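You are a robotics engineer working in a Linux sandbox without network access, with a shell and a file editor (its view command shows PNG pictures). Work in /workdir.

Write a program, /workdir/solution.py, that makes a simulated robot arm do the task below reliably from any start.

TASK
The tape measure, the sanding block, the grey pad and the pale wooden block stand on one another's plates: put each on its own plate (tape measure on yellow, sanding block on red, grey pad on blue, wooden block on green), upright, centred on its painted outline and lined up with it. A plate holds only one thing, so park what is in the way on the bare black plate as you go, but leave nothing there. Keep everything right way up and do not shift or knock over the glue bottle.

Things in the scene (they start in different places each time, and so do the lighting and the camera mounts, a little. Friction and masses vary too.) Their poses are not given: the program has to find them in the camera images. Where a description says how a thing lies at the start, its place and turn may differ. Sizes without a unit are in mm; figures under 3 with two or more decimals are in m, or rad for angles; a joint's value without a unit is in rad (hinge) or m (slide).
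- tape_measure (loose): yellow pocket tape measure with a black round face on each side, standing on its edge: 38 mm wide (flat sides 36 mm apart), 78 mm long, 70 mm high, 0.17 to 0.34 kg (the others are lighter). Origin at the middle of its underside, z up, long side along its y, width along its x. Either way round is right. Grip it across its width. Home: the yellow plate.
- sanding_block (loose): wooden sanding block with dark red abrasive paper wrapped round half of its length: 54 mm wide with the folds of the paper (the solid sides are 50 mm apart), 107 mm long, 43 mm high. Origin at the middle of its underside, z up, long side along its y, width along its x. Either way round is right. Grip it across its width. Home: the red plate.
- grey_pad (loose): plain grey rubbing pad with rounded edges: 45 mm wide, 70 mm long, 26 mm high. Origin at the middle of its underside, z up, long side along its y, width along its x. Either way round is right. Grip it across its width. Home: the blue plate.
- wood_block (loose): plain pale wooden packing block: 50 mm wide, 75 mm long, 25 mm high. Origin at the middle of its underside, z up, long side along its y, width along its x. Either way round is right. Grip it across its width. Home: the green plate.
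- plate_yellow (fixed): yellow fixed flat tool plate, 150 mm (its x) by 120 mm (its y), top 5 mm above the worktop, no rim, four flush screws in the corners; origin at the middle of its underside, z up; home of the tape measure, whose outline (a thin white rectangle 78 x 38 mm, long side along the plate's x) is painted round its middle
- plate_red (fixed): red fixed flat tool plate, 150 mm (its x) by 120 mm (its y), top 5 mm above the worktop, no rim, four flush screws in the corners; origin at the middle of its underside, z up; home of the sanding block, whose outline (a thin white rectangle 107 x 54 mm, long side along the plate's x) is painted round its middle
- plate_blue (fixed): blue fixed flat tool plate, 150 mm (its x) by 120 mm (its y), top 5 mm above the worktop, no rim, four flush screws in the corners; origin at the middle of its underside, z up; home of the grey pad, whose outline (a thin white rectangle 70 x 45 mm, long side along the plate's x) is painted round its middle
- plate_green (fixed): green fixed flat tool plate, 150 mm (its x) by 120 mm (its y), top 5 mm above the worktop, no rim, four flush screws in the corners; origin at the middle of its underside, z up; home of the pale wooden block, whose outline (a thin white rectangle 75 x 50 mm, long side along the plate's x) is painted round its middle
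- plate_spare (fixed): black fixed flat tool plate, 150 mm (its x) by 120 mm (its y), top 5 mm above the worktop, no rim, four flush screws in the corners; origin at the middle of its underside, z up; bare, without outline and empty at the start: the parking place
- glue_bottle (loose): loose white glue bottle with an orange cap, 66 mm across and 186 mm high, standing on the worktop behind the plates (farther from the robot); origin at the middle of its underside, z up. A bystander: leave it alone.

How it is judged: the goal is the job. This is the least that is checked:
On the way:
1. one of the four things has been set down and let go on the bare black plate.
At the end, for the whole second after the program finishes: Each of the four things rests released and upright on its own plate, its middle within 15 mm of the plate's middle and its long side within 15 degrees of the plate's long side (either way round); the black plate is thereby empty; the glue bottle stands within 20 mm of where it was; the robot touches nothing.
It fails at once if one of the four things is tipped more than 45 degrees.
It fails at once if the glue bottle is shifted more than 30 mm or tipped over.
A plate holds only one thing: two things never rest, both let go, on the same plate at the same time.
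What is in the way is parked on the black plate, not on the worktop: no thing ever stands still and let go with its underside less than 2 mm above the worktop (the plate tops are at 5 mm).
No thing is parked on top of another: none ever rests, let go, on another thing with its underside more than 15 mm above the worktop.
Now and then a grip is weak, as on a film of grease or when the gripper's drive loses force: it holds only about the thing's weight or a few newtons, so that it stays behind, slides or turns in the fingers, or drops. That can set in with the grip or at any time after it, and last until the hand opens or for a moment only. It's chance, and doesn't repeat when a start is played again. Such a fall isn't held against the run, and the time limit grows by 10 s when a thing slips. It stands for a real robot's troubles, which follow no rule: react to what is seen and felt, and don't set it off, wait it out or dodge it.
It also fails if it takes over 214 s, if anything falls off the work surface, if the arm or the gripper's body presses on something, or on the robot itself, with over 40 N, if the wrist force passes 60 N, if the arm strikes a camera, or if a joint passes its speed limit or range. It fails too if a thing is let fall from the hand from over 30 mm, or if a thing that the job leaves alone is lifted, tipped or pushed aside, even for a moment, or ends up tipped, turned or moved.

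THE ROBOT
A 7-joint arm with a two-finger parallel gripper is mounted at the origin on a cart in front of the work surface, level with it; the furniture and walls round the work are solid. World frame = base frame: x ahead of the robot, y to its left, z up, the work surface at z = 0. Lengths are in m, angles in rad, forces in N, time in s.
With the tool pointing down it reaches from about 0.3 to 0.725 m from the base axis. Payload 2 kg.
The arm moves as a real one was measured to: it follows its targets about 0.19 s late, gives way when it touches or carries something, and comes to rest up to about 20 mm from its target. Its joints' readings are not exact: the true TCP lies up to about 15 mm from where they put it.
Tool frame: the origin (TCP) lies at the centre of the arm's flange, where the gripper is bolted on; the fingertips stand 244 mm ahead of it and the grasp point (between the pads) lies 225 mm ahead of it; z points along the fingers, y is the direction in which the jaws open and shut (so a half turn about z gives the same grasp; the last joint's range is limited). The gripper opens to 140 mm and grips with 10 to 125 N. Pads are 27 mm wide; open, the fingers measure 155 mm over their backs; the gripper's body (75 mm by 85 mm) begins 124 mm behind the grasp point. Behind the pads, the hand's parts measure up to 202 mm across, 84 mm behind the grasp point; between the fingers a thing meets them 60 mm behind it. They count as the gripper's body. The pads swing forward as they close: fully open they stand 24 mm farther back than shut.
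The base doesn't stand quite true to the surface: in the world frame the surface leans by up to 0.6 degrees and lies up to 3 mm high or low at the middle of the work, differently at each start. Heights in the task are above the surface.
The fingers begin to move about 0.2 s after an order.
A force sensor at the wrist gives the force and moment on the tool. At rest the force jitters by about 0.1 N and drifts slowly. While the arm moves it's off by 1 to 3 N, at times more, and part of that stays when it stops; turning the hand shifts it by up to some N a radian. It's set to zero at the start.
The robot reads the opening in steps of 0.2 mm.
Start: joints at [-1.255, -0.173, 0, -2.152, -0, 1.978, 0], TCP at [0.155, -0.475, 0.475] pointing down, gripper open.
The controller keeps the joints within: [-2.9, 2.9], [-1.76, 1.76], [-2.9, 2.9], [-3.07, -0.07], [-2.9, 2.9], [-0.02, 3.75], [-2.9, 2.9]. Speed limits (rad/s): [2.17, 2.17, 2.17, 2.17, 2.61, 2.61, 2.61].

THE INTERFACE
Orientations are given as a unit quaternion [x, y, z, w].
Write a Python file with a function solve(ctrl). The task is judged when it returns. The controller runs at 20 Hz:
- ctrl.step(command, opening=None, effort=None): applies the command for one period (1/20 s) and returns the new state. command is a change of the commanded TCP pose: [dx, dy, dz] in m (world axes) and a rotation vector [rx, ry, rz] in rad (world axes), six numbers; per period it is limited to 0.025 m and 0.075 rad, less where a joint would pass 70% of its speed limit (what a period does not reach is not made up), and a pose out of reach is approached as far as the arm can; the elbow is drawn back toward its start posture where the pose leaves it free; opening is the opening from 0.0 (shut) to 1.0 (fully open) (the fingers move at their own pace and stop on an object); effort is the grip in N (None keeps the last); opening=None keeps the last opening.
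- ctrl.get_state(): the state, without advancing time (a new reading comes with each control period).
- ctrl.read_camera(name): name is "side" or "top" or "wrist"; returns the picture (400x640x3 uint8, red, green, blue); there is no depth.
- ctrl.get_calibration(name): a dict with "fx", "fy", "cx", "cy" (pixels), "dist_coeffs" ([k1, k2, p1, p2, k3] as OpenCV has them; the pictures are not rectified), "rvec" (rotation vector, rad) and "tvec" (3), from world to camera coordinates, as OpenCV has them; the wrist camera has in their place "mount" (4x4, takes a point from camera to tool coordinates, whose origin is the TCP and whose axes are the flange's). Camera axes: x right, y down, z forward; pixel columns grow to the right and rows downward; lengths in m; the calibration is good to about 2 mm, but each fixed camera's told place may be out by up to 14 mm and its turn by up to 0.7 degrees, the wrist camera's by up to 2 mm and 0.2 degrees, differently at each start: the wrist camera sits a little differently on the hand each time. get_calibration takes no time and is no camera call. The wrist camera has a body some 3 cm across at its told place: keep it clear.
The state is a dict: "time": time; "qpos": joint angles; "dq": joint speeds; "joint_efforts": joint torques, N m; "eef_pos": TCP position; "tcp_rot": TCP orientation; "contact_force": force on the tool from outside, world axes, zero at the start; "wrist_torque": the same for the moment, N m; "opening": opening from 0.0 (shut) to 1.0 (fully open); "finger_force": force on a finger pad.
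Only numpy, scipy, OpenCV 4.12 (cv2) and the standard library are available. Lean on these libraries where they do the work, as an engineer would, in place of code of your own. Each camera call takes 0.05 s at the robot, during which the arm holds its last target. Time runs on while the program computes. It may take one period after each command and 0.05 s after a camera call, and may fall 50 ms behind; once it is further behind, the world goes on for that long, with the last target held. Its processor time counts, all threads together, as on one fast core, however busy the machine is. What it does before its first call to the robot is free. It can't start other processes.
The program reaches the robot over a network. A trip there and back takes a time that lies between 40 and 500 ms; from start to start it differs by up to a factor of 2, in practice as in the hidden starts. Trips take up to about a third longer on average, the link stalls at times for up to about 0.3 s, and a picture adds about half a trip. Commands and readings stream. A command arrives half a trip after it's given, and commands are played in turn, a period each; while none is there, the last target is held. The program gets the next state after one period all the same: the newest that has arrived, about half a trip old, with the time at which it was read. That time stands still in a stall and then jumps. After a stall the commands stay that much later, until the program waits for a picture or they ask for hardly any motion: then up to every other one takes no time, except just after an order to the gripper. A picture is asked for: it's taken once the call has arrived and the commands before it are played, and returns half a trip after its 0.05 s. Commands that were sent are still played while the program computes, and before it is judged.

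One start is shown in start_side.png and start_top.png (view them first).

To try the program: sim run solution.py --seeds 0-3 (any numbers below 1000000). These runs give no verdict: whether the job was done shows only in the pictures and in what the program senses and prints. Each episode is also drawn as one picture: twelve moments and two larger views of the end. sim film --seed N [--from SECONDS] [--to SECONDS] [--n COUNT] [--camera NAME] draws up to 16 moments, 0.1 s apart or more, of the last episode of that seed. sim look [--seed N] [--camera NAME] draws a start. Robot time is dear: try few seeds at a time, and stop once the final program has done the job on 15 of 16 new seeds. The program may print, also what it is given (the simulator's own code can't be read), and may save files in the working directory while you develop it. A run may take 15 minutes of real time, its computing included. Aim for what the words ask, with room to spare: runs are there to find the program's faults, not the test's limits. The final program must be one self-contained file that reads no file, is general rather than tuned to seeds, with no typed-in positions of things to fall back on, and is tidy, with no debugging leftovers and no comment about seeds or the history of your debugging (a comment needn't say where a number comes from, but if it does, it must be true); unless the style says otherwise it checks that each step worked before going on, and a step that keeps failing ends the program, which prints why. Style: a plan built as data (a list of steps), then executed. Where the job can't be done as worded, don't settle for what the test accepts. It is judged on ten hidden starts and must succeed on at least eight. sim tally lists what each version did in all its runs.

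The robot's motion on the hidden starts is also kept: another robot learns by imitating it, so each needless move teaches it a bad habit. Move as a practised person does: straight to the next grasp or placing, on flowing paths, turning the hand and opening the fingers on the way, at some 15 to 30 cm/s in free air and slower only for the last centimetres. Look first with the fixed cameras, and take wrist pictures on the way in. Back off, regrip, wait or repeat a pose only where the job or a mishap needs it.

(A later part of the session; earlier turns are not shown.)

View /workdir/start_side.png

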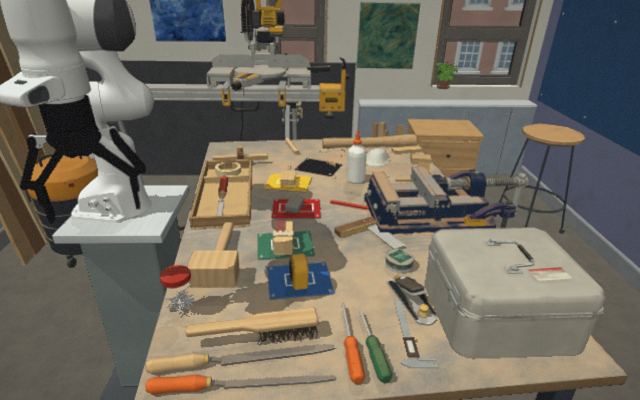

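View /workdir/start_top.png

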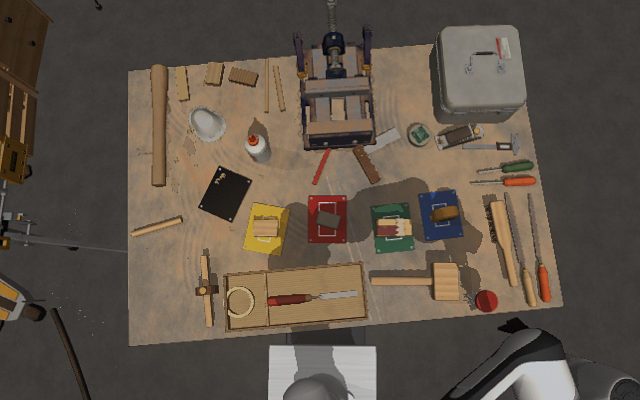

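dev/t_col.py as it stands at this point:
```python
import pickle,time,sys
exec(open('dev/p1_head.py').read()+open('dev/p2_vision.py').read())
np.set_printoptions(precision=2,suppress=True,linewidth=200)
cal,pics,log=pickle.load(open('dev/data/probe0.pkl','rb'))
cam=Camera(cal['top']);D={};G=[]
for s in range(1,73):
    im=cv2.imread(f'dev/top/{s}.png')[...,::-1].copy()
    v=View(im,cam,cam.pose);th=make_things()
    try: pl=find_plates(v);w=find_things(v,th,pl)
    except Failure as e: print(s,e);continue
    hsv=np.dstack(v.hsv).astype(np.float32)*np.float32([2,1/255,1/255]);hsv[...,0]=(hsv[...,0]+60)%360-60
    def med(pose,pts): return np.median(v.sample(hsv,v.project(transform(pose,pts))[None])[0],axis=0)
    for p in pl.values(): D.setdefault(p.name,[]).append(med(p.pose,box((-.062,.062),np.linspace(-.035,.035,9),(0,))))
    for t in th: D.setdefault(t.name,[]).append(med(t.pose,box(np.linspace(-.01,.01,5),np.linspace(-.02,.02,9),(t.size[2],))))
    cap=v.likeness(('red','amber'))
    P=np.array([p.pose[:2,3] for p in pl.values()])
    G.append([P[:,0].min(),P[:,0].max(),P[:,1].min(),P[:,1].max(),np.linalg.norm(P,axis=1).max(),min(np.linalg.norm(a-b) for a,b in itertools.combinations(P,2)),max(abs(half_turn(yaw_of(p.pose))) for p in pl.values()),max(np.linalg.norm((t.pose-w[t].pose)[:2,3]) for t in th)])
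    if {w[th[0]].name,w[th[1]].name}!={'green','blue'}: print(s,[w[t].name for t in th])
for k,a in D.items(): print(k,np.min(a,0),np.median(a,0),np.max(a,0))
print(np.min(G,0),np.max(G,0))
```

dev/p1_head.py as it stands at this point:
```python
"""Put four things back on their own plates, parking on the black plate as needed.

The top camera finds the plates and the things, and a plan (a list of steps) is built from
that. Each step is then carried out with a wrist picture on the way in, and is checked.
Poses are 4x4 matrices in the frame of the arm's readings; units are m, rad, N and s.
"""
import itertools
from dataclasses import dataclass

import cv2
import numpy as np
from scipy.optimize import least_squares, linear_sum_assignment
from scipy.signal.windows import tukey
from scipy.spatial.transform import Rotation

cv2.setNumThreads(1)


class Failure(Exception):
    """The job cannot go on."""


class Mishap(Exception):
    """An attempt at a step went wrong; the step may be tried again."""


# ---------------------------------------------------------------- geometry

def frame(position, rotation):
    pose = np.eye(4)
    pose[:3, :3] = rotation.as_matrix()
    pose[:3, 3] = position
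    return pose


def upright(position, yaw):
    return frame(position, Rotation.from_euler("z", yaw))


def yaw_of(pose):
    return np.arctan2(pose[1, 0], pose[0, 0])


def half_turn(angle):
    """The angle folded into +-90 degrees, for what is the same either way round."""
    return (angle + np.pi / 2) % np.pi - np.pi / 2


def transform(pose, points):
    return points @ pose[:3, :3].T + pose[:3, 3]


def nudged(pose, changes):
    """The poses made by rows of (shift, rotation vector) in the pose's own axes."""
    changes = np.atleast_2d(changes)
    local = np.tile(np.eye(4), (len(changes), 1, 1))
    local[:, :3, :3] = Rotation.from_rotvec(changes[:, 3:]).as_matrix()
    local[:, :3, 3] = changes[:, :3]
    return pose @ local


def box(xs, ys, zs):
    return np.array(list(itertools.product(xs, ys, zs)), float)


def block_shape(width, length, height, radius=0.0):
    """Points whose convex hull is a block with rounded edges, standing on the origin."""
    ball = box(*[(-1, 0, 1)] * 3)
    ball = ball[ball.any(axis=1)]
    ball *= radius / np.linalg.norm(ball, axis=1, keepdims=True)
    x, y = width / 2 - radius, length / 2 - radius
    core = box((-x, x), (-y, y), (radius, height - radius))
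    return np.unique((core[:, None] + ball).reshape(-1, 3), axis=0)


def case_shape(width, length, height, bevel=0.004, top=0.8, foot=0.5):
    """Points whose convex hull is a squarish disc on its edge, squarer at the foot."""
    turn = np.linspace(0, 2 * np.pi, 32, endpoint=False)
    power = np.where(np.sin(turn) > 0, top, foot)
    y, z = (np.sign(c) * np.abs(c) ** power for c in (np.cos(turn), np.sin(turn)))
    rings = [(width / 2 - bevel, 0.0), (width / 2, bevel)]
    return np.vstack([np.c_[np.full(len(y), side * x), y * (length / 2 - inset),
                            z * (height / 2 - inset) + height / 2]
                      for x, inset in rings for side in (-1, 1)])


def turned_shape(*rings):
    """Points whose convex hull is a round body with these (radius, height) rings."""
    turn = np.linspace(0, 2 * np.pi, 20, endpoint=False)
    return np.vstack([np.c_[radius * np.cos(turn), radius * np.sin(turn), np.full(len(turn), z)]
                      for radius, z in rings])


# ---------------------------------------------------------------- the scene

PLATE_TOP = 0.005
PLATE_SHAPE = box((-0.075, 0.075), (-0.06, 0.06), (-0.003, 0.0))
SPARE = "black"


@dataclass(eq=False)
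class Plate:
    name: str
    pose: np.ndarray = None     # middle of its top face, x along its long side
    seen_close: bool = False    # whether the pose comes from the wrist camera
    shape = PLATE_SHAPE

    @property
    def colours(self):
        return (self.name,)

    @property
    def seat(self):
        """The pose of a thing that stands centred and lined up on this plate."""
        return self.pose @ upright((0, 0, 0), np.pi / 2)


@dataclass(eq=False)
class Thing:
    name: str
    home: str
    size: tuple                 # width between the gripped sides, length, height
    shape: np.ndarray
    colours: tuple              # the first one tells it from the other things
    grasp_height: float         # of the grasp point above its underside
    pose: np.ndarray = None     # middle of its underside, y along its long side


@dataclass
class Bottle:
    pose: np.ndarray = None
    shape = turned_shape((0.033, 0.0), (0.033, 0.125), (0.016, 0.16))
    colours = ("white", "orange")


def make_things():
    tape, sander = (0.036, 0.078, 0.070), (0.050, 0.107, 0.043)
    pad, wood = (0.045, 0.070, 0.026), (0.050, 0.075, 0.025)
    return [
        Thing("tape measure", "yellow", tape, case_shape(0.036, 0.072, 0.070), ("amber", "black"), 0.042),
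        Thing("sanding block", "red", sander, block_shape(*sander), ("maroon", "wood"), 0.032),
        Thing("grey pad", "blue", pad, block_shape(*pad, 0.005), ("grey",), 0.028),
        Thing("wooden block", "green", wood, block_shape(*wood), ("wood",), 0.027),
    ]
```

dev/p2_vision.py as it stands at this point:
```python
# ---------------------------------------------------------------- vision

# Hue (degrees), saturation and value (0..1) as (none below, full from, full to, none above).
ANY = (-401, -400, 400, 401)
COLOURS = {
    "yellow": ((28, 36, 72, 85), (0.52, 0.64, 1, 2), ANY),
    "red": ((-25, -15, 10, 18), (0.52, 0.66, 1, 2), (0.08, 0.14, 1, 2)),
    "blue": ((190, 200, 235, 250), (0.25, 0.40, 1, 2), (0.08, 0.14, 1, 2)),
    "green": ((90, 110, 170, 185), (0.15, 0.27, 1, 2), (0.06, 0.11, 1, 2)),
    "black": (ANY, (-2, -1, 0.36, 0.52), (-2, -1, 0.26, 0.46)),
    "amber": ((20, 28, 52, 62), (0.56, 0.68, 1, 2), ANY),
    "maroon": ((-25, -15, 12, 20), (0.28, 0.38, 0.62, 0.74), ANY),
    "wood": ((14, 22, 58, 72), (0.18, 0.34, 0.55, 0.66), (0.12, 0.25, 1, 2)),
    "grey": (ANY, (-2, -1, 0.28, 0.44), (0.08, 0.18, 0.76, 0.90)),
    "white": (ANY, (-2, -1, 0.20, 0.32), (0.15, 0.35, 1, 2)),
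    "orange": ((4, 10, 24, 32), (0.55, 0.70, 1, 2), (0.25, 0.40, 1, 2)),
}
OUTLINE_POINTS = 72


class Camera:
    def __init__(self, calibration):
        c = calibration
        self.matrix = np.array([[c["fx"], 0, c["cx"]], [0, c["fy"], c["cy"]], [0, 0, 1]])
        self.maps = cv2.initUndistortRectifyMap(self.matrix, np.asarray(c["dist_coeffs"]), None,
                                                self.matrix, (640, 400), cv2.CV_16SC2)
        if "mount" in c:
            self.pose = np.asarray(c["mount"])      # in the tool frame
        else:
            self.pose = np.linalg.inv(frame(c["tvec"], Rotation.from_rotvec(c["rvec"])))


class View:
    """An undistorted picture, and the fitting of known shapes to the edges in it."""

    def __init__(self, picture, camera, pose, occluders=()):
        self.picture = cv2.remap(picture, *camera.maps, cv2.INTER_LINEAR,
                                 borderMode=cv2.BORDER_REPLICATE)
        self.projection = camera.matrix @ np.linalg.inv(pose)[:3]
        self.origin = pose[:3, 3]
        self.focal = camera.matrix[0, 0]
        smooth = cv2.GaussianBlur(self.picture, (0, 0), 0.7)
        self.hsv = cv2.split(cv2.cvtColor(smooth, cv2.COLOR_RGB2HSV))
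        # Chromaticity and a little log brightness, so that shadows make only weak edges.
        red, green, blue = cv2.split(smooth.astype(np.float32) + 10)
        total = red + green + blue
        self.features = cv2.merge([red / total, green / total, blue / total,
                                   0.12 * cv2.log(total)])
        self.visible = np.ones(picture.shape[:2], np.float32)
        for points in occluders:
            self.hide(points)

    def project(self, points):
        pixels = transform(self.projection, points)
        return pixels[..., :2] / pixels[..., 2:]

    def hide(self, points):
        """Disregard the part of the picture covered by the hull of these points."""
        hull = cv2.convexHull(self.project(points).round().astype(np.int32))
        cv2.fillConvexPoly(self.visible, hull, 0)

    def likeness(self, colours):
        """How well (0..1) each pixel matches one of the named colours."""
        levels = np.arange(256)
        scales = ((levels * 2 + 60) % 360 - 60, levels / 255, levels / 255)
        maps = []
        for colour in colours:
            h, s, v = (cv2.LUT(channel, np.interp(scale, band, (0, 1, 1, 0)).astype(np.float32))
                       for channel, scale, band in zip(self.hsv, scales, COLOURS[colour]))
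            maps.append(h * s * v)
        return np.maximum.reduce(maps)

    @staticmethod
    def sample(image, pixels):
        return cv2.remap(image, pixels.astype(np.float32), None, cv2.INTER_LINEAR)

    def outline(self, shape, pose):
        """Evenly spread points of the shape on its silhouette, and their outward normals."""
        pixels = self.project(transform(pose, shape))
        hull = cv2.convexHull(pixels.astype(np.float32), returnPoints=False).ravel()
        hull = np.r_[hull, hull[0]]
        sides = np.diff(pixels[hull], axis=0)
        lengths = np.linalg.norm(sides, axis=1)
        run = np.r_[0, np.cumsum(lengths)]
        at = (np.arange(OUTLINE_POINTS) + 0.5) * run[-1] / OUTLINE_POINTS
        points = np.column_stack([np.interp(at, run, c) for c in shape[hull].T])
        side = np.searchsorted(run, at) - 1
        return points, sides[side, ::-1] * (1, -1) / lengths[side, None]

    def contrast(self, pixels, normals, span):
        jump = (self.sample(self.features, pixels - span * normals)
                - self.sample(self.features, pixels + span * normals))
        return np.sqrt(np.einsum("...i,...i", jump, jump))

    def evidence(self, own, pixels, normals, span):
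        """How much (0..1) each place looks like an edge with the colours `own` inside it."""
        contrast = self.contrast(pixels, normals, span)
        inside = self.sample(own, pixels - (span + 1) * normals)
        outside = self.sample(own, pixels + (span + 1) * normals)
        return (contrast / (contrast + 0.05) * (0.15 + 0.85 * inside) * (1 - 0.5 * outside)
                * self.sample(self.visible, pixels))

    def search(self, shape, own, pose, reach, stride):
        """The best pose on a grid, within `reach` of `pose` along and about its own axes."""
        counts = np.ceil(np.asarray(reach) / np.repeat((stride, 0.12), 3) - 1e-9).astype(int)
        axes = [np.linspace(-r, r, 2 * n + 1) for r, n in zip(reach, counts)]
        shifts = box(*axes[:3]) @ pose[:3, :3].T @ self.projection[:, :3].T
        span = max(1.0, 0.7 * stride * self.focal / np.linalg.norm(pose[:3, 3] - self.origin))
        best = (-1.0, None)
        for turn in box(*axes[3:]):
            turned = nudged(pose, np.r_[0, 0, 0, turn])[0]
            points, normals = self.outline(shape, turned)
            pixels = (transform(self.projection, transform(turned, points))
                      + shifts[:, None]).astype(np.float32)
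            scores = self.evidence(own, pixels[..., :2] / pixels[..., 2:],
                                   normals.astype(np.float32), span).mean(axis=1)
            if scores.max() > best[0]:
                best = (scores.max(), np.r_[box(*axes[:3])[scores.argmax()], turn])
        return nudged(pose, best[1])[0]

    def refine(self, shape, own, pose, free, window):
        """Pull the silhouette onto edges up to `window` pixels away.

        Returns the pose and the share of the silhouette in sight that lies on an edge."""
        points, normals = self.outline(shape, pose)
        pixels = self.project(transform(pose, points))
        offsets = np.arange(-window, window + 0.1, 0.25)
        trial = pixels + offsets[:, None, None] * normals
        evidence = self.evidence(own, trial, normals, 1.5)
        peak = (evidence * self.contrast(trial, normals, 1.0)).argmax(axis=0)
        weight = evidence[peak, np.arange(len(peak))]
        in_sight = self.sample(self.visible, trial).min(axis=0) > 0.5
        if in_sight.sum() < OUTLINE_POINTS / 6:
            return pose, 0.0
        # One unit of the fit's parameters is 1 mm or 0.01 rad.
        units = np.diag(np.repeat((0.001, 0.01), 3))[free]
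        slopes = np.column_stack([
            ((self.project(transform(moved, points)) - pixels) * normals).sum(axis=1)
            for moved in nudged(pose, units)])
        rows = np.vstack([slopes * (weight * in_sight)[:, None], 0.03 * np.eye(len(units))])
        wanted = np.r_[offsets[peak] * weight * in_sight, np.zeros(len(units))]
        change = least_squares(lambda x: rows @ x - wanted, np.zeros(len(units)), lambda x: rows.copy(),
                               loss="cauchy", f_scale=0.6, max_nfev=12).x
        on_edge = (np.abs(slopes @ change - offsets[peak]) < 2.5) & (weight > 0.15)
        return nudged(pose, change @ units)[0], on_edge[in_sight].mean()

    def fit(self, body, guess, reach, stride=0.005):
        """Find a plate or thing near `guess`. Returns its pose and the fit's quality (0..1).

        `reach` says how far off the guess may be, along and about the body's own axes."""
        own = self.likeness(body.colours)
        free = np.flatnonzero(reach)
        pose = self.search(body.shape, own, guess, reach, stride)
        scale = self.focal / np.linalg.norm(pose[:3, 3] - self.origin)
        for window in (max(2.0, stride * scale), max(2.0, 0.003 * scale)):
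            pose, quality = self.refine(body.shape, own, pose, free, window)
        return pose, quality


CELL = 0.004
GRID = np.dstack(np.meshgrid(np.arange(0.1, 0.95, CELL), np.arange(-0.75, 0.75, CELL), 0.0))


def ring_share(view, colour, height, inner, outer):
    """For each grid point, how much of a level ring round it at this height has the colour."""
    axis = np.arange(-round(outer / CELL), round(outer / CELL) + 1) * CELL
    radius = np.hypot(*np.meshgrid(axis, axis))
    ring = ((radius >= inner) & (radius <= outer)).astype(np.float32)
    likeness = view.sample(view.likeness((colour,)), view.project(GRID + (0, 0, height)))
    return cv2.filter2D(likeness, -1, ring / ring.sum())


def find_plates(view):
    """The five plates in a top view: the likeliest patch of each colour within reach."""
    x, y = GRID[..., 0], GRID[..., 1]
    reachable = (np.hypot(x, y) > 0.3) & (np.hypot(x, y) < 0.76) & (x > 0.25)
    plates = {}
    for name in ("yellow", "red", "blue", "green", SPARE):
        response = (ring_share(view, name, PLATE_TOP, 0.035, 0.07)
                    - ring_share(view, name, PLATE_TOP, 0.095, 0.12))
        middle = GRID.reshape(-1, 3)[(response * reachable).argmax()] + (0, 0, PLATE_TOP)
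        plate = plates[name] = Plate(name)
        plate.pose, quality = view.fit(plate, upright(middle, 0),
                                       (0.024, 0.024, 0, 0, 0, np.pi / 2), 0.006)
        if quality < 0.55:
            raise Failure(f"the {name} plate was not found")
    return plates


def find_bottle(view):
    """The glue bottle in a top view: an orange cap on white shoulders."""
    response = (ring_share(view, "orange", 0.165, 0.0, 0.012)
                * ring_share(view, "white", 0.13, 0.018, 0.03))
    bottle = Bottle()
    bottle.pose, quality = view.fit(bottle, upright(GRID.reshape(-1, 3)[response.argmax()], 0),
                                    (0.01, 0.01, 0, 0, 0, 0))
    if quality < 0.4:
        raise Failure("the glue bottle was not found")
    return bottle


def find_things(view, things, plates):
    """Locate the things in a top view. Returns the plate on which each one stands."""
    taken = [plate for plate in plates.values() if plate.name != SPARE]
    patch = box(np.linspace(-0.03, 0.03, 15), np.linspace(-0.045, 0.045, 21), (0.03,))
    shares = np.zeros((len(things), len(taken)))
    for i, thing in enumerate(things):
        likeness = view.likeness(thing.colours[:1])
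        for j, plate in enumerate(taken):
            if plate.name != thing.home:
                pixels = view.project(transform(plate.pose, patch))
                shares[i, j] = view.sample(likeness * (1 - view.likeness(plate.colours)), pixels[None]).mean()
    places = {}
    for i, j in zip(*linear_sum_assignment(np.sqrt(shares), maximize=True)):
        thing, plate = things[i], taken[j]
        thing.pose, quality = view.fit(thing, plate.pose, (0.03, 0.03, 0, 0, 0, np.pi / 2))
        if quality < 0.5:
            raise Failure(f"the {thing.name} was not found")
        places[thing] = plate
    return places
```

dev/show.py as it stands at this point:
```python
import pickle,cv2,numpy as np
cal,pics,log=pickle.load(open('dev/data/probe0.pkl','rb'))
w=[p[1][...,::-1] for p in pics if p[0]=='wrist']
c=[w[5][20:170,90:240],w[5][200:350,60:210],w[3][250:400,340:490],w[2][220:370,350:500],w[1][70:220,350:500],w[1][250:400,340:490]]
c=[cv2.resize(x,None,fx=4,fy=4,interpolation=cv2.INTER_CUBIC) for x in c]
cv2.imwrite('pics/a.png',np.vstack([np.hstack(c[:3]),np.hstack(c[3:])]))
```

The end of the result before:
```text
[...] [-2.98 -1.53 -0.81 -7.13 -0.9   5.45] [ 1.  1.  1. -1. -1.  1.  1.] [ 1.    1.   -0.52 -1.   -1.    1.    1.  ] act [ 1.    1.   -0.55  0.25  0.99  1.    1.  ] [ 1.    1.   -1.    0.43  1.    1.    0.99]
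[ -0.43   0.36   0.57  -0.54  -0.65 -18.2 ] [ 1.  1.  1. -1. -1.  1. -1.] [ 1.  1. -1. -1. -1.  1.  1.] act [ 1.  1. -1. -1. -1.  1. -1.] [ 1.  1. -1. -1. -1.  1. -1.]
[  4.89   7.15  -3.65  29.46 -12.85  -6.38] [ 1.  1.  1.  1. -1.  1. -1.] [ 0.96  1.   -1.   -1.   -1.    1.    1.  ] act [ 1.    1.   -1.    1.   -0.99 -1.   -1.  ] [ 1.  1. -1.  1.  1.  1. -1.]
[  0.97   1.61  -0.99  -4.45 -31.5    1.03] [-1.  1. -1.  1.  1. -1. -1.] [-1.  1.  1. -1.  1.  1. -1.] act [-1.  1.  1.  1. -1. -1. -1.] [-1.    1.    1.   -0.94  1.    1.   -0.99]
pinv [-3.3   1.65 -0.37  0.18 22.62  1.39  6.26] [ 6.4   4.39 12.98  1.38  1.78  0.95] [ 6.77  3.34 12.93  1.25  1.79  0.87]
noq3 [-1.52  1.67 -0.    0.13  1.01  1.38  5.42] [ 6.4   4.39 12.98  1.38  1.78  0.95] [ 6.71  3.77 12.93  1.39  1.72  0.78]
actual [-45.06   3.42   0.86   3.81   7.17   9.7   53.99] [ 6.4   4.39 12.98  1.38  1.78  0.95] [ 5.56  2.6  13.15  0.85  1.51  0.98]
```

```bash
cd /workdir; python3 - <<'E'
s=open('dev/p1_head.py').read()
s=s.replace("bevel=0.004, top=0.8, foot=0.5","bevel=0.0045, top=0.78, foot=0.45").replace("case_shape(0.036, 0.072, 0.070)","case_shape(0.0365, 0.0755, 0.070)").replace("block_shape(*sander)","block_shape(0.0505, 0.105, 0.042)")
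s=s.replace("from scipy.optimize","from scipy.ndimage import gaussian_filter\nfrom scipy.optimize")
s=s.replace('''y along its long side
''','''y along its long side
    palette: np.ndarray = None  # histogram of its colours, learnt from wrist pictures
''')
open('dev/p1_head.py','w').write(s)

s=open('dev/p2_vision.py').read()
s=s.replace("OUTLINE_POINTS = 72\n","OUTLINE_POINTS = 72\nBINS = (80, 80, 8)          # of red share, green share and log brightness\nGOOD_FIT = 0.55\n")
s=s.replace('''    def hide(self, points):
        """Disregard the part of the picture covered by the hull of these points."""
        hull = cv2.convexHull(self.project(points).round().astype(np.int32))
        cv2.fillConvexPoly(self.visible, hull, 0)
''','''    def scale(self, pose):
        """Pixels per metre at this pose."""
        return self.focal / np.linalg.norm(pose[:3, 3] - self.origin)

    def cover(self, points):
        """A mask of the part of the picture covered by the hull of these points."""
        hull = cv2.convexHull(self.project(points).round().astype(np.int32))
        return cv2.fillConvexPoly(np.zeros(self.visible.shape, np.uint8), hull, 1)

    def hide(self, points):
        self.visible[self.cover(points) > 0] = 0
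''')
s=s.replace('''    def contrast(self, pixels, normals, span):
        jump = (self.sample(self.features, pixels - span * normals)
                - self.sample(self.features, pixels + span * normals))
        return np.sqrt(np.einsum("...i,...i", jump, jump))
''','''    def contrast(self, own, pixels, normals, span):
        inner, outer = pixels - span * normals, pixels + span * normals
        jump = self.sample(self.features, inner) - self.sample(self.features, outer)
        drop = np.maximum(self.sample(own, inner) - self.sample(own, outer), 0)
        return np.sqrt(np.einsum("...i,...i", jump, jump) + (0.1 * drop) ** 2)
''').replace("self.contrast(pixels,","self.contrast(own, pixels,").replace("self.contrast(trial,","self.contrast(own, trial,")
s=s.replace("(0.15 + 0.85 * inside) * (1 - 0.5 * outside)","(0.1 + 0.9 * inside) * (1 - 0.6 * outside)")
s=s.replace("0.7 * stride * self.focal / np.linalg.norm(pose[:3, 3] - self.origin))","0.7 * stride * self.scale(pose))")
s=s.replace('''        change = least_squares(lambda x: rows @ x - wanted, np.zeros(len(units)), lambda x: rows.copy(),
                               loss="cauchy", f_scale=0.6, max_nfev=12).x''','''        change = least_squares(lambda x: rows @ x - wanted, np.zeros(len(units)),
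                               lambda x: rows.copy(), loss="cauchy", f_scale=0.6, max_nfev=12).x''')
a=s.index("    def fit(");b=s.index("CELL =")
s=s[:a]+'''    def fit(self, body, guess, reach, stride=0.005, own=None):
        """Find a body near `guess`. Returns its pose and the fit's quality (0..1).

        `reach` says how far off the guess may be, along and about the body's own axes."""
        own = self.likeness(body.colours) if own is None else own
        pose = self.search(body.shape, own, guess, reach, stride)
        for slack in (stride, 0.003):
            pose, quality = self.refine(body.shape, own, pose, np.flatnonzero(reach),
                                        max(2.0, slack * self.scale(pose)))
        return pose, quality

    @cached_property
    def colour_bins(self):
        red, green, _, light = cv2.split(self.features)
        levels = (red * 100 - 5, green * 100 - 5, light * 22 - 11)
        return np.ravel_multi_index([level.astype(np.intp) for level in levels], BINS, mode="clip")

    def histogram(self, region):
        counts = np.bincount(self.colour_bins[region & (self.visible > 0)], minlength=np.prod(BINS))
        return gaussian_filter(counts.reshape(BINS) / max(counts.sum(), 1), (0.8, 0.8, 0.7)).ravel()

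    def match(self, thing, guess, reach):
        """Like fit, but telling the thing from its surroundings by the colours both are seen
        to have, which also works where they are much alike."""
        def core(pose):
            return cv2.erode(self.cover(transform(pose, thing.shape)), np.ones((9, 9))) > 0

        rough = max(reach[:3]) > 0.03
        known = [] if thing.palette is None else [thing.palette]
        inside = np.mean(known if rough and known else known + [self.histogram(core(guess))], axis=0)
        away = cv2.distanceTransform(1 - self.cover(transform(guess, thing.shape)), cv2.DIST_L2, 3)
        around = self.histogram((away > 1) & (away < (max(reach[:3]) + 0.015) * self.scale(guess)))
        doubt = 0.002
        own = ((inside[self.colour_bins] + doubt * self.likeness(thing.colours))
               / (inside + around + doubt)[self.colour_bins]).astype(np.float32)
        pose, quality = self.fit(thing, guess, reach, 0.004, own)
        body = core(pose) & (self.visible > 0)
        quality = min(quality, own[body].mean()) if body.any() else 0.0
        if quality > 0.7:
            thing.palette = np.mean(known * 2 + [self.histogram(body)], axis=0)
        return pose, quality


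'''+s[b:]
open('dev/p2_vision.py','w').write(s)
s=open('dev/p1_head.py').read()
s=s.replace("from dataclasses import dataclass\n","from dataclasses import dataclass\nfrom functools import cached_property\n")
open('dev/p1_head.py','w').write(s)
E
cat > dev/bench.py <<'E'
import pickle,sys,glob,time
exec(open('dev/p1_head.py').read()+open('dev/p2_vision.py').read())
np.set_printoptions(precision=1,suppress=True,linewidth=200)
rng=np.random.default_rng(0);o=[];bad=0;N=0;wb=0
for f in sys.argv[1:]:
    L=pickle.load(open(f,'rb'));cam=Camera(L['cal']['wrist']);T={t.name:t for t in make_things()}
    for (j,n,g,r,a,pose,q,t,(cp,occ)) in L['fits']:
        if j==0 or n not in T or r[2] or r[0]==0: continue
        if ('6515' in f and j>15) or ('6458' in f and j>9): continue
        th=T[n];v=View(L['pics'][j][1],cam,cp,occ)
        import copy
        t0=time.process_time();old=copy.copy(th);p,q=v.match(th,pose,(.016,.016,0,0,0,.12));t0=time.process_time()-t0
        p,q=v.match(copy.copy(old),p,(.016,.016,0,0,0,.12))
        E=[];Wd=[]
        for k in range(6):
            p2,q2=v.match(copy.copy(old),nudged(p,rng.uniform(-1,1,6)*[.009,.009,0,0,0,.08])[0],(.016,.016,0,0,0,.12));E.append(np.linalg.norm((p2-p)[:3,3])*1e3)
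        t1=time.process_time()
        for k in range(2):
            p2,q2=v.match(copy.copy(th if old.palette is None else old),nudged(p,rng.uniform(-1,1,6)*[.05,.05,0,0,0,1.5])[0],(.08,.08,0,0,0,np.pi/2));Wd+=[np.linalg.norm((p2-p)[:3,3])*1e3,q2*100]
        print(len(o),f[-10:],j,f'{n:14} q{q:.2f} t{t0:.3f} moved',round(np.linalg.norm((p-pose)[:3,3])*1e3,1),'max',round(max(E),1),'wide',np.array(Wd),round((time.process_time()-t1)/2,2),'<<<' if max(E)>2.5 or max(Wd[::2])>4 else '')
        im=v.picture.copy();P=v.project(transform(p,th.shape));cv2.polylines(im,[cv2.convexHull((P*16).astype(np.int32))],True,(255,0,255),1,cv2.LINE_AA,4)
        im=im[110:400,260:450,::-1].copy();cv2.putText(im,str(len(o)),(5,20),0,.7,(255,255,255),2);o.append(im)
while len(o)%10:o.append(o[0]*0)
cv2.imwrite('pics/a.png',np.vstack([np.hstack(o[i:i+10]) for i in range(0,len(o),10)]))
E
OMP_NUM_THREADS=1 python3 dev/bench.py dev/data/r*.pkl
```

View /workdir/pics/a.png

```text
0 5305_9.pkl 1 wooden block   q0.99 t0.016 moved 0.0 max 0.1 wide [ 0.  95.2  0.  95.8] 0.21 
1 5305_9.pkl 3 wooden block   q0.71 t0.011 moved 0.0 max 0.1 wide [ 0.2 74.1  0.2 70.2] 0.25 
2 5305_9.pkl 4 tape measure   q0.80 t0.013 moved 0.2 max 0.1 wide [ 2.4 77.3  2.3 76.1] 0.23 
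3 5305_9.pkl 6 tape measure   q0.68 t0.012 moved 1.6 max 2.4 wide [ 5.2 59.5  0.5 67.1] 0.24 <<<
4 5305_9.pkl 7 wooden block   q1.00 t0.012 moved 0.0 max 0.1 wide [ 0.1 78.8  0.1 66. ] 0.23 
5 5305_9.pkl 9 wooden block   q0.95 t0.013 moved 0.0 max 0.1 wide [ 0.2 65.7  0.2 63.9] 0.25 
6 5305_9.pkl 10 wooden block   q0.95 t0.013 moved 0.0 max 0.0 wide [ 0.  78.4  0.  73.8] 0.25 
7 5305_9.pkl 12 wooden block   q0.98 t0.013 moved 0.1 max 0.1 wide [ 0.3 79.8  0.3 83. ] 0.27 
8 5305_9.pkl 13 sanding block  q0.69 t0.012 moved 1.0 max 0.0 wide [ 0.1 69.   0.1 67.2] 0.25 
9 5305_9.pkl 15 sanding block  q0.64 t0.012 moved 1.0 max 0.1 wide [48.5 54.7 48.5 55.4] 0.26 <<<
10 5305_9.pkl 16 grey pad       q0.92 t0.013 moved 0.1 max 0.0 wide [ 0.  69.2  0.  61.8] 0.24 
11 5305_9.pkl 18 grey pad       q0.95 t0.012 moved 0.0 max 0.2 wide [ 0.  71.1  0.  74.2] 0.24 
12 5305_9.pkl 19 sanding block  q0.65 t0.012 moved 0.9 max 0.1 wide [ 0.4 70.4 50.  67.1] 0.24 <<<
13 5305_9.pkl 21 sanding block  q0.70 t0.014 moved 1.0 max 2.8 wide [ 0.1 59.1  0.  63.6] 0.26 <<<
14 6448_9.pkl 1 wooden block   q1.00 t0.013 moved 0.0 max 0.0 wide [ 0.  96.4  0.  92.4] 0.23 
15 6448_9.pkl 3 wooden block   q0.98 t0.014 moved 0.0 max 0.0 wide [ 0.1 30.7  0.  26.7] 0.24 
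16 6448_9.pkl 4 tape measure   q1.00 t0.013 moved 1.0 max 0.1 wide [ 0.  90.8  0.  93.2] 0.23 
17 6448_9.pkl 6 tape measure   q0.73 t0.015 moved 2.7 max 0.6 wide [ 0.1 70.8  0.  72.3] 0.27 
18 6448_9.pkl 7 grey pad       q0.94 t0.013 moved 0.0 max 0.0 wide [ 0.  67.9  0.  71.8] 0.25 
19 6448_9.pkl 9 grey pad       q0.98 t0.014 moved 0.1 max 0.2 wide [ 0.  60.6  0.1 53.5] 0.25 
20 6448_9.pkl 10 sanding block  q0.67 t0.013 moved 0.9 max 1.3 wide [52.1 24.1  0.2 74.6] 0.26 <<<
21 6448_9.pkl 12 sanding block  q0.51 t0.013 moved 1.0 max 0.9 wide [19.1 52.5 19.  49.2] 0.28 <<<
22 6448_9.pkl 13 wooden block   q0.98 t0.013 moved 0.0 max 0.0 wide [ 0.  76.2  0.  77.8] 0.25 
23 6448_9.pkl 15 wooden block   q1.00 t0.013 moved 0.1 max 0.1 wide [ 0.2 78.   0.1 93. ] 0.27 
24 6458_9.pkl 1 tape measure   q1.00 t0.013 moved 0.4 max 0.1 wide [ 0.1 94.2  0.1 91.7] 0.23 
25 6458_9.pkl 3 tape measure   q0.96 t0.014 moved 0.6 max 0.0 wide [ 0.  91.4  0.  94.3] 0.26 
26 6458_9.pkl 4 grey pad       q0.96 t0.012 moved 0.1 max 0.0 wide [ 0.  81.   0.  83.2] 0.23 
27 6458_9.pkl 6 grey pad       q0.98 t0.014 moved 8.4 max 0.1 wide [ 0.  82.6  0.  86.2] 0.25 
28 6458_9.pkl 7 tape measure   q0.97 t0.014 moved 2.2 max 0.1 wide [ 0.  91.2  0.1 95.8] 0.24 
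29 6458_9.pkl 9 tape measure   q0.74 t0.014 moved 3.3 max 0.1 wide [ 0.7 77.4  1.2 62.5] 0.25 
30 6515_9.pkl 1 tape measure   q0.97 t0.012 moved 0.8 max 0.2 wide [ 0.1 83.5  0.1 85. ] 0.23 
31 6515_9.pkl 3 tape measure   q0.98 t0.013 moved 2.1 max 0.1 wide [ 0.2 35.1  0.2 47.5] 0.25 
32 6515_9.pkl 4 grey pad       q0.95 t0.012 moved 0.1 max 0.0 wide [ 0.1 78.2  0.  76.8] 0.25 
33 6515_9.pkl 6 grey pad       q0.99 t0.013 moved 0.3 max 0.1 wide [ 1.4 63.9  1.3 61.4] 0.23 
34 6515_9.pkl 7 sanding block  q0.70 t0.012 moved 1.0 max 3.5 wide [ 0.1 68.8  0.1 67.2] 0.25 <<<
35 6515_9.pkl 9 sanding block  q0.62 t0.013 moved 1.0 max 3.9 wide [ 0.2 58.2  0.1 65.5] 0.26 <<<
36 6515_9.pkl 10 wooden block   q0.97 t0.012 moved 0.1 max 0.0 wide [ 0.  80.7  0.  88.3] 0.25 
37 6515_9.pkl 12 wooden block   q1.00 t0.013 moved 0.0 max 0.0 wide [ 0.1 59.1  0.1 76. ] 0.26 
38 6515_9.pkl 13 tape measure   q0.97 t0.013 moved 0.5 max 0.1 wide [ 0.1 86.9  0.1 84.4] 0.24 
39 6515_9.pkl 15 tape measure   q0.86 t0.015 moved 9.2 max 1.3 wide [ 0.1 79.3  0.3 74.4] 0.27
```

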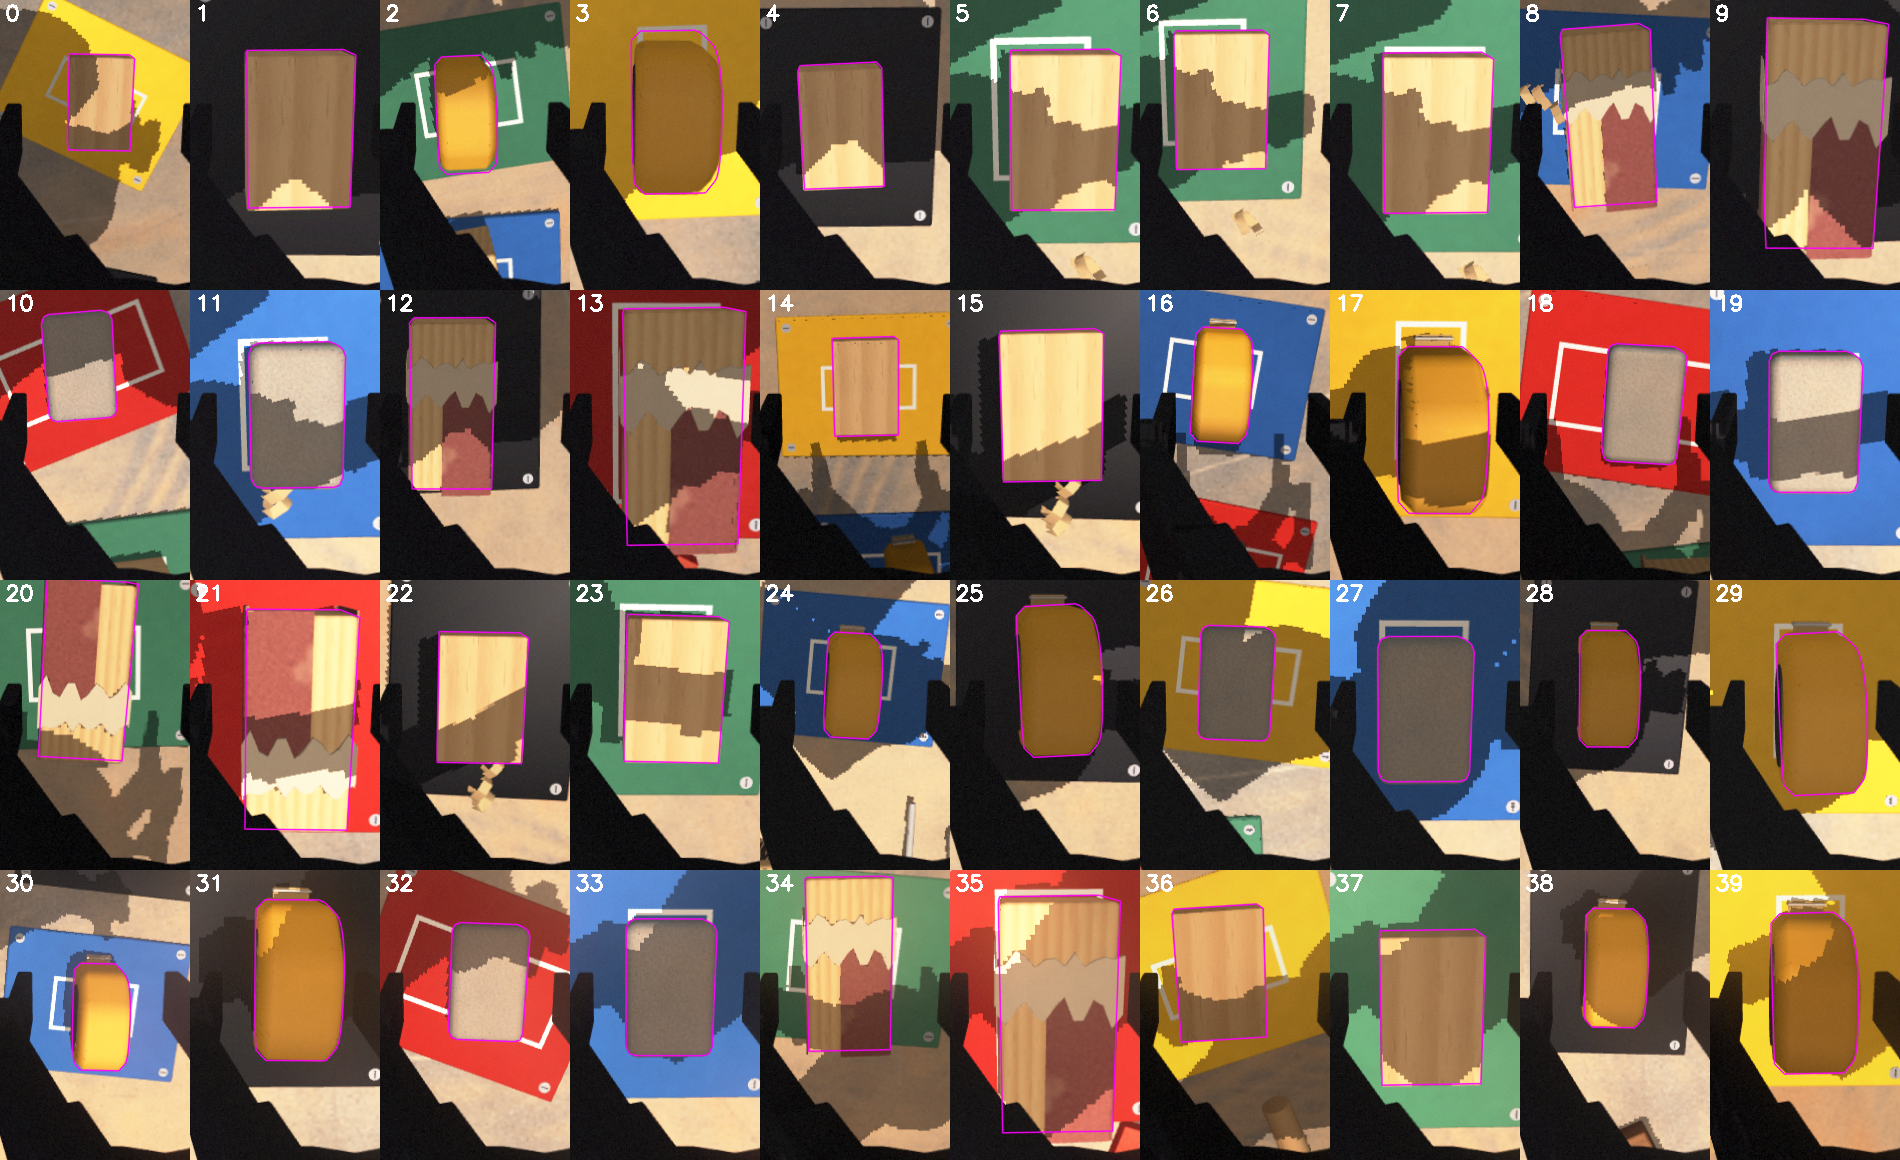

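```bash
cd /workdir; python3 - <<'E'
s=open('dev/p1_head.py').read()
s=s.replace("block_shape(0.0505, 0.105, 0.042)","block_shape(0.051, 0.107, 0.042)")
open('dev/p1_head.py','w').write(s)
s=open('dev/p2_vision.py').read()
s=s.replace('''        self.visible = np.ones(picture.shape[:2], np.float32)
        for points in occluders:
            self.hide(points)
''','''        self.visible = np.ones(picture.shape[:2], np.float32)
        for points in hand:
            self.hide(points)
        dark = cv2.dilate((self.hsv[2] < 75).astype(np.uint8), np.ones((7, 7)))
        self.visible[dark == 0] = 1     # the hand is black
''').replace("pose, occluders=()","pose, hand=()")
s=s.replace('''            scores = self.evidence(own, pixels[..., :2] / pixels[..., 2:],
                                   normals.astype(np.float32), span).mean(axis=1)
''','''            pixels = pixels[..., :2] / pixels[..., 2:]
            within = 0.6 * pixels[:, ::4] + 0.4 * pixels.mean(axis=1, keepdims=True)
            scores = (self.evidence(own, pixels, normals.astype(np.float32), span).mean(axis=1)
                      + filled * self.sample(own, within).mean(axis=1))
''').replace('''def search(self, shape, own, pose, reach, stride):
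        """The best pose on a grid, within `reach` of `pose` along and about its own axes."""''','''def search(self, shape, own, pose, reach, stride, filled):
        """The best pose on a grid, within `reach` of `pose` along and about its own axes.

        `filled` is the weight given to the inside of the silhouette having the right colours."""''')
s=s.replace('''        own = self.likeness(body.colours) if own is None else own
        pose = self.search(body.shape, own, guess, reach, stride)
        for slack in (stride, 0.003):''','''        own = self.likeness(body.colours) if own is None else own
        pose = self.search(body.shape, own, guess, reach, stride, 0.3 * isinstance(body, Thing))
        for slack in (stride, 0.0035):''')
s=s.replace("(np.abs(slopes @ change - offsets[peak]) < 2.5) & (weight > 0.15)","(np.abs(slopes @ change - offsets[peak]) < leeway) & (weight > 0.12)").replace("        on_edge = (","        leeway = max(2.0, 0.002 * self.scale(pose))\n        on_edge = (")
s=s.replace('''        body = core(pose) & (self.visible > 0)
        quality = min(quality, own[body].mean()) if body.any() else 0.0
        if quality > 0.7:
''','''        body = core(pose) & (self.visible > 0)
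        quality = min(quality, 1.5 * own[body].mean()) if body.any() else 0.0
        if quality > GOOD_FIT and not rough:
''')
open('dev/p2_vision.py','w').write(s)
s=open('dev/bench.py').read()
s=s.replace("        print(len(o)","""        Fq=[round(float(v.match(copy.copy(u),p,(.08,.08,0,0,0,np.pi/2))[1]),2) for u in T.values() if u is not th and u.palette is not None]
        print(len(o)""").replace("round((time.process_time()-t1)/2,2)","'absent',Fq")
open('dev/bench.py','w').write(s)
E
OMP_NUM_THREADS=1 python3 dev/bench.py dev/data/r*.pkl
```

```text
0 5305_9.pkl 1 wooden block   q1.00 t0.017 moved 0.0 max 0.1 wide [  0. 100.   0. 100.] absent [] 
1 5305_9.pkl 3 wooden block   q1.00 t0.016 moved 0.0 max 0.1 wide [  0.2 100.    0.2 100. ] absent [] 
2 5305_9.pkl 4 tape measure   q0.76 t0.015 moved 0.3 max 2.4 wide [ 2.4 80.6  2.4 79.2] absent [0.35] 
3 5305_9.pkl 6 tape measure   q0.82 t0.019 moved 1.3 max 0.1 wide [ 0.1 83.1  0.3 83.1] absent [0.03] 
4 5305_9.pkl 7 wooden block   q1.00 t0.013 moved 0.0 max 0.1 wide [  0.1 100.    0.1 100. ] absent [0.0] 
5 5305_9.pkl 9 wooden block   q1.00 t0.016 moved 0.4 max 0.1 wide [  0.1 100.    0.1  99.9] absent [0.0] 
6 5305_9.pkl 10 wooden block   q1.00 t0.013 moved 0.0 max 0.0 wide [  0.  100.    0.1 100. ] absent [0.03] 
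7 5305_9.pkl 12 wooden block   q1.00 t0.015 moved 0.3 max 0.1 wide [  0.2 100.    0.1 100. ] absent [0.02] 
8 5305_9.pkl 13 sanding block  q0.81 t0.015 moved 0.2 max 0.1 wide [ 0.1 80.3  0.1 79.2] absent [0.0, 0.47] 
9 5305_9.pkl 15 sanding block  q0.64 t0.015 moved 0.3 max 0.1 wide [ 0.2 66.   0.1 66.7] absent [0.12, 0.44] 
10 5305_9.pkl 16 grey pad       q1.00 t0.013 moved 0.1 max 0.1 wide [  0.  100.    0.   93.2] absent [0.0, 0.3, 0.13] 
11 5305_9.pkl 18 grey pad       q0.99 t0.015 moved 0.2 max 0.4 wide [ 0.2 95.8  0.1 95.8] absent [0.0, 0.15, 0.13] 
12 5305_9.pkl 19 sanding block  q0.67 t0.014 moved 0.3 max 0.1 wide [ 0.1 74.2  0.1 68.5] absent [0.0, 0.44, 0.39] 
13 5305_9.pkl 21 sanding block  q0.59 t0.016 moved 0.2 max 0.2 wide [ 0.1 62.5  0.1 63.6] absent [0.0, 0.4, 0.36] 
14 6448_9.pkl 1 wooden block   q1.00 t0.014 moved 0.0 max 0.0 wide [  0. 100.   0. 100.] absent [] 
15 6448_9.pkl 3 wooden block   q0.98 t0.015 moved 0.1 max 0.1 wide [ 0.1 47.1  0.  41.2] absent [] 
16 6448_9.pkl 4 tape measure   q1.00 t0.014 moved 1.0 max 0.2 wide [  0. 100.   0. 100.] absent [0.01] 
17 6448_9.pkl 6 tape measure   q0.91 t0.015 moved 4.1 max 0.6 wide [ 0.2 93.   0.2 89.3] absent [0.06] 
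18 6448_9.pkl 7 grey pad       q1.00 t0.014 moved 0.0 max 0.0 wide [ 0.  98.6  0.  98.6] absent [0.0, 0.18] 
19 6448_9.pkl 9 grey pad       q1.00 t0.015 moved 0.2 max 0.2 wide [ 0.1 88.2  0.1 81.1] absent [0.0, 0.04] 
20 6448_9.pkl 10 sanding block  q0.93 t0.016 moved 0.6 max 0.1 wide [ 0.  92.8  0.  92.8] absent [0.03, 0.47, 0.42] 
21 6448_9.pkl 12 sanding block  q0.79 t0.016 moved 0.4 max 0.6 wide [ 0.5 85.5  0.1 77.4] absent [0.0, 0.28, 0.38] 
22 6448_9.pkl 13 wooden block   q0.98 t0.014 moved 0.0 max 0.0 wide [  0. 100.   0. 100.] absent [0.36, 0.47, 0.36] 
23 6448_9.pkl 15 wooden block   q1.00 t0.016 moved 0.2 max 0.2 wide [  0.1 100.    0.1 100. ] absent [0.0, 0.7, 0.45] 
24 6458_9.pkl 1 tape measure   q1.00 t0.016 moved 0.4 max 0.1 wide [  0. 100.   0. 100.] absent [] 
25 6458_9.pkl 3 tape measure   q0.97 t0.016 moved 0.6 max 0.0 wide [ 0.  97.1  0.  95.7] absent [] 
26 6458_9.pkl 4 grey pad       q1.00 t0.015 moved 0.1 max 0.0 wide [  0. 100.   0. 100.] absent [0.31] 
27 6458_9.pkl 6 grey pad       q0.98 t0.016 moved 8.5 max 1.0 wide [ 0.  98.5  0.  98.5] absent [0.0] 
28 6458_9.pkl 7 tape measure   q0.97 t0.015 moved 2.4 max 0.1 wide [ 0.1 97.1  0.  97.1] absent [0.71] 
29 6458_9.pkl 9 tape measure   q0.79 t0.016 moved 3.4 max 0.1 wide [ 0.4 92.2  1.2 73.1] absent [0.4] 
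30 6515_9.pkl 1 tape measure   q1.00 t0.015 moved 1.0 max 0.1 wide [  0. 100.   0. 100.] absent [] 
31 6515_9.pkl 3 tape measure   q1.00 t0.015 moved 2.1 max 0.1 wide [ 0.1 59.4  0.1 83.2] absent [] 
32 6515_9.pkl 4 grey pad       q1.00 t0.013 moved 0.1 max 0.0 wide [  0. 100.   0. 100.] absent [0.0] 
33 6515_9.pkl 6 grey pad       q0.99 t0.014 moved 0.2 max 0.4 wide [  0.2 100.    0.2  98.6] absent [0.0] 
34 6515_9.pkl 7 sanding block  q0.77 t0.014 moved 0.2 max 0.1 wide [ 0.2 77.1  0.1 77.1] absent [0.08, 0.53] 
35 6515_9.pkl 9 sanding block  q0.66 t0.014 moved 0.3 max 1.4 wide [ 0.3 59.   0.3 57.4] absent [0.01, 0.19] 
36 6515_9.pkl 10 wooden block   q0.99 t0.013 moved 0.0 max 0.0 wide [ 0.  98.6  0.  98.6] absent [0.33, 0.33, 0.19] 
37 6515_9.pkl 12 wooden block   q1.00 t0.014 moved 0.3 max 0.1 wide [  0.2  94.8   0.2 100. ] absent [0.0, 0.34, 0.22] 
38 6515_9.pkl 13 tape measure   q0.97 t0.013 moved 0.4 max 0.1 wide [ 0.  97.2  0.  97.2] absent [0.07, 0.5, 0.07] 
39 6515_9.pkl 15 tape measure   q0.90 t0.015 moved 9.0 max 0.3 wide [ 0.2 87.   0.2 87. ] absent [0.17, 0.18, 0.16]
```

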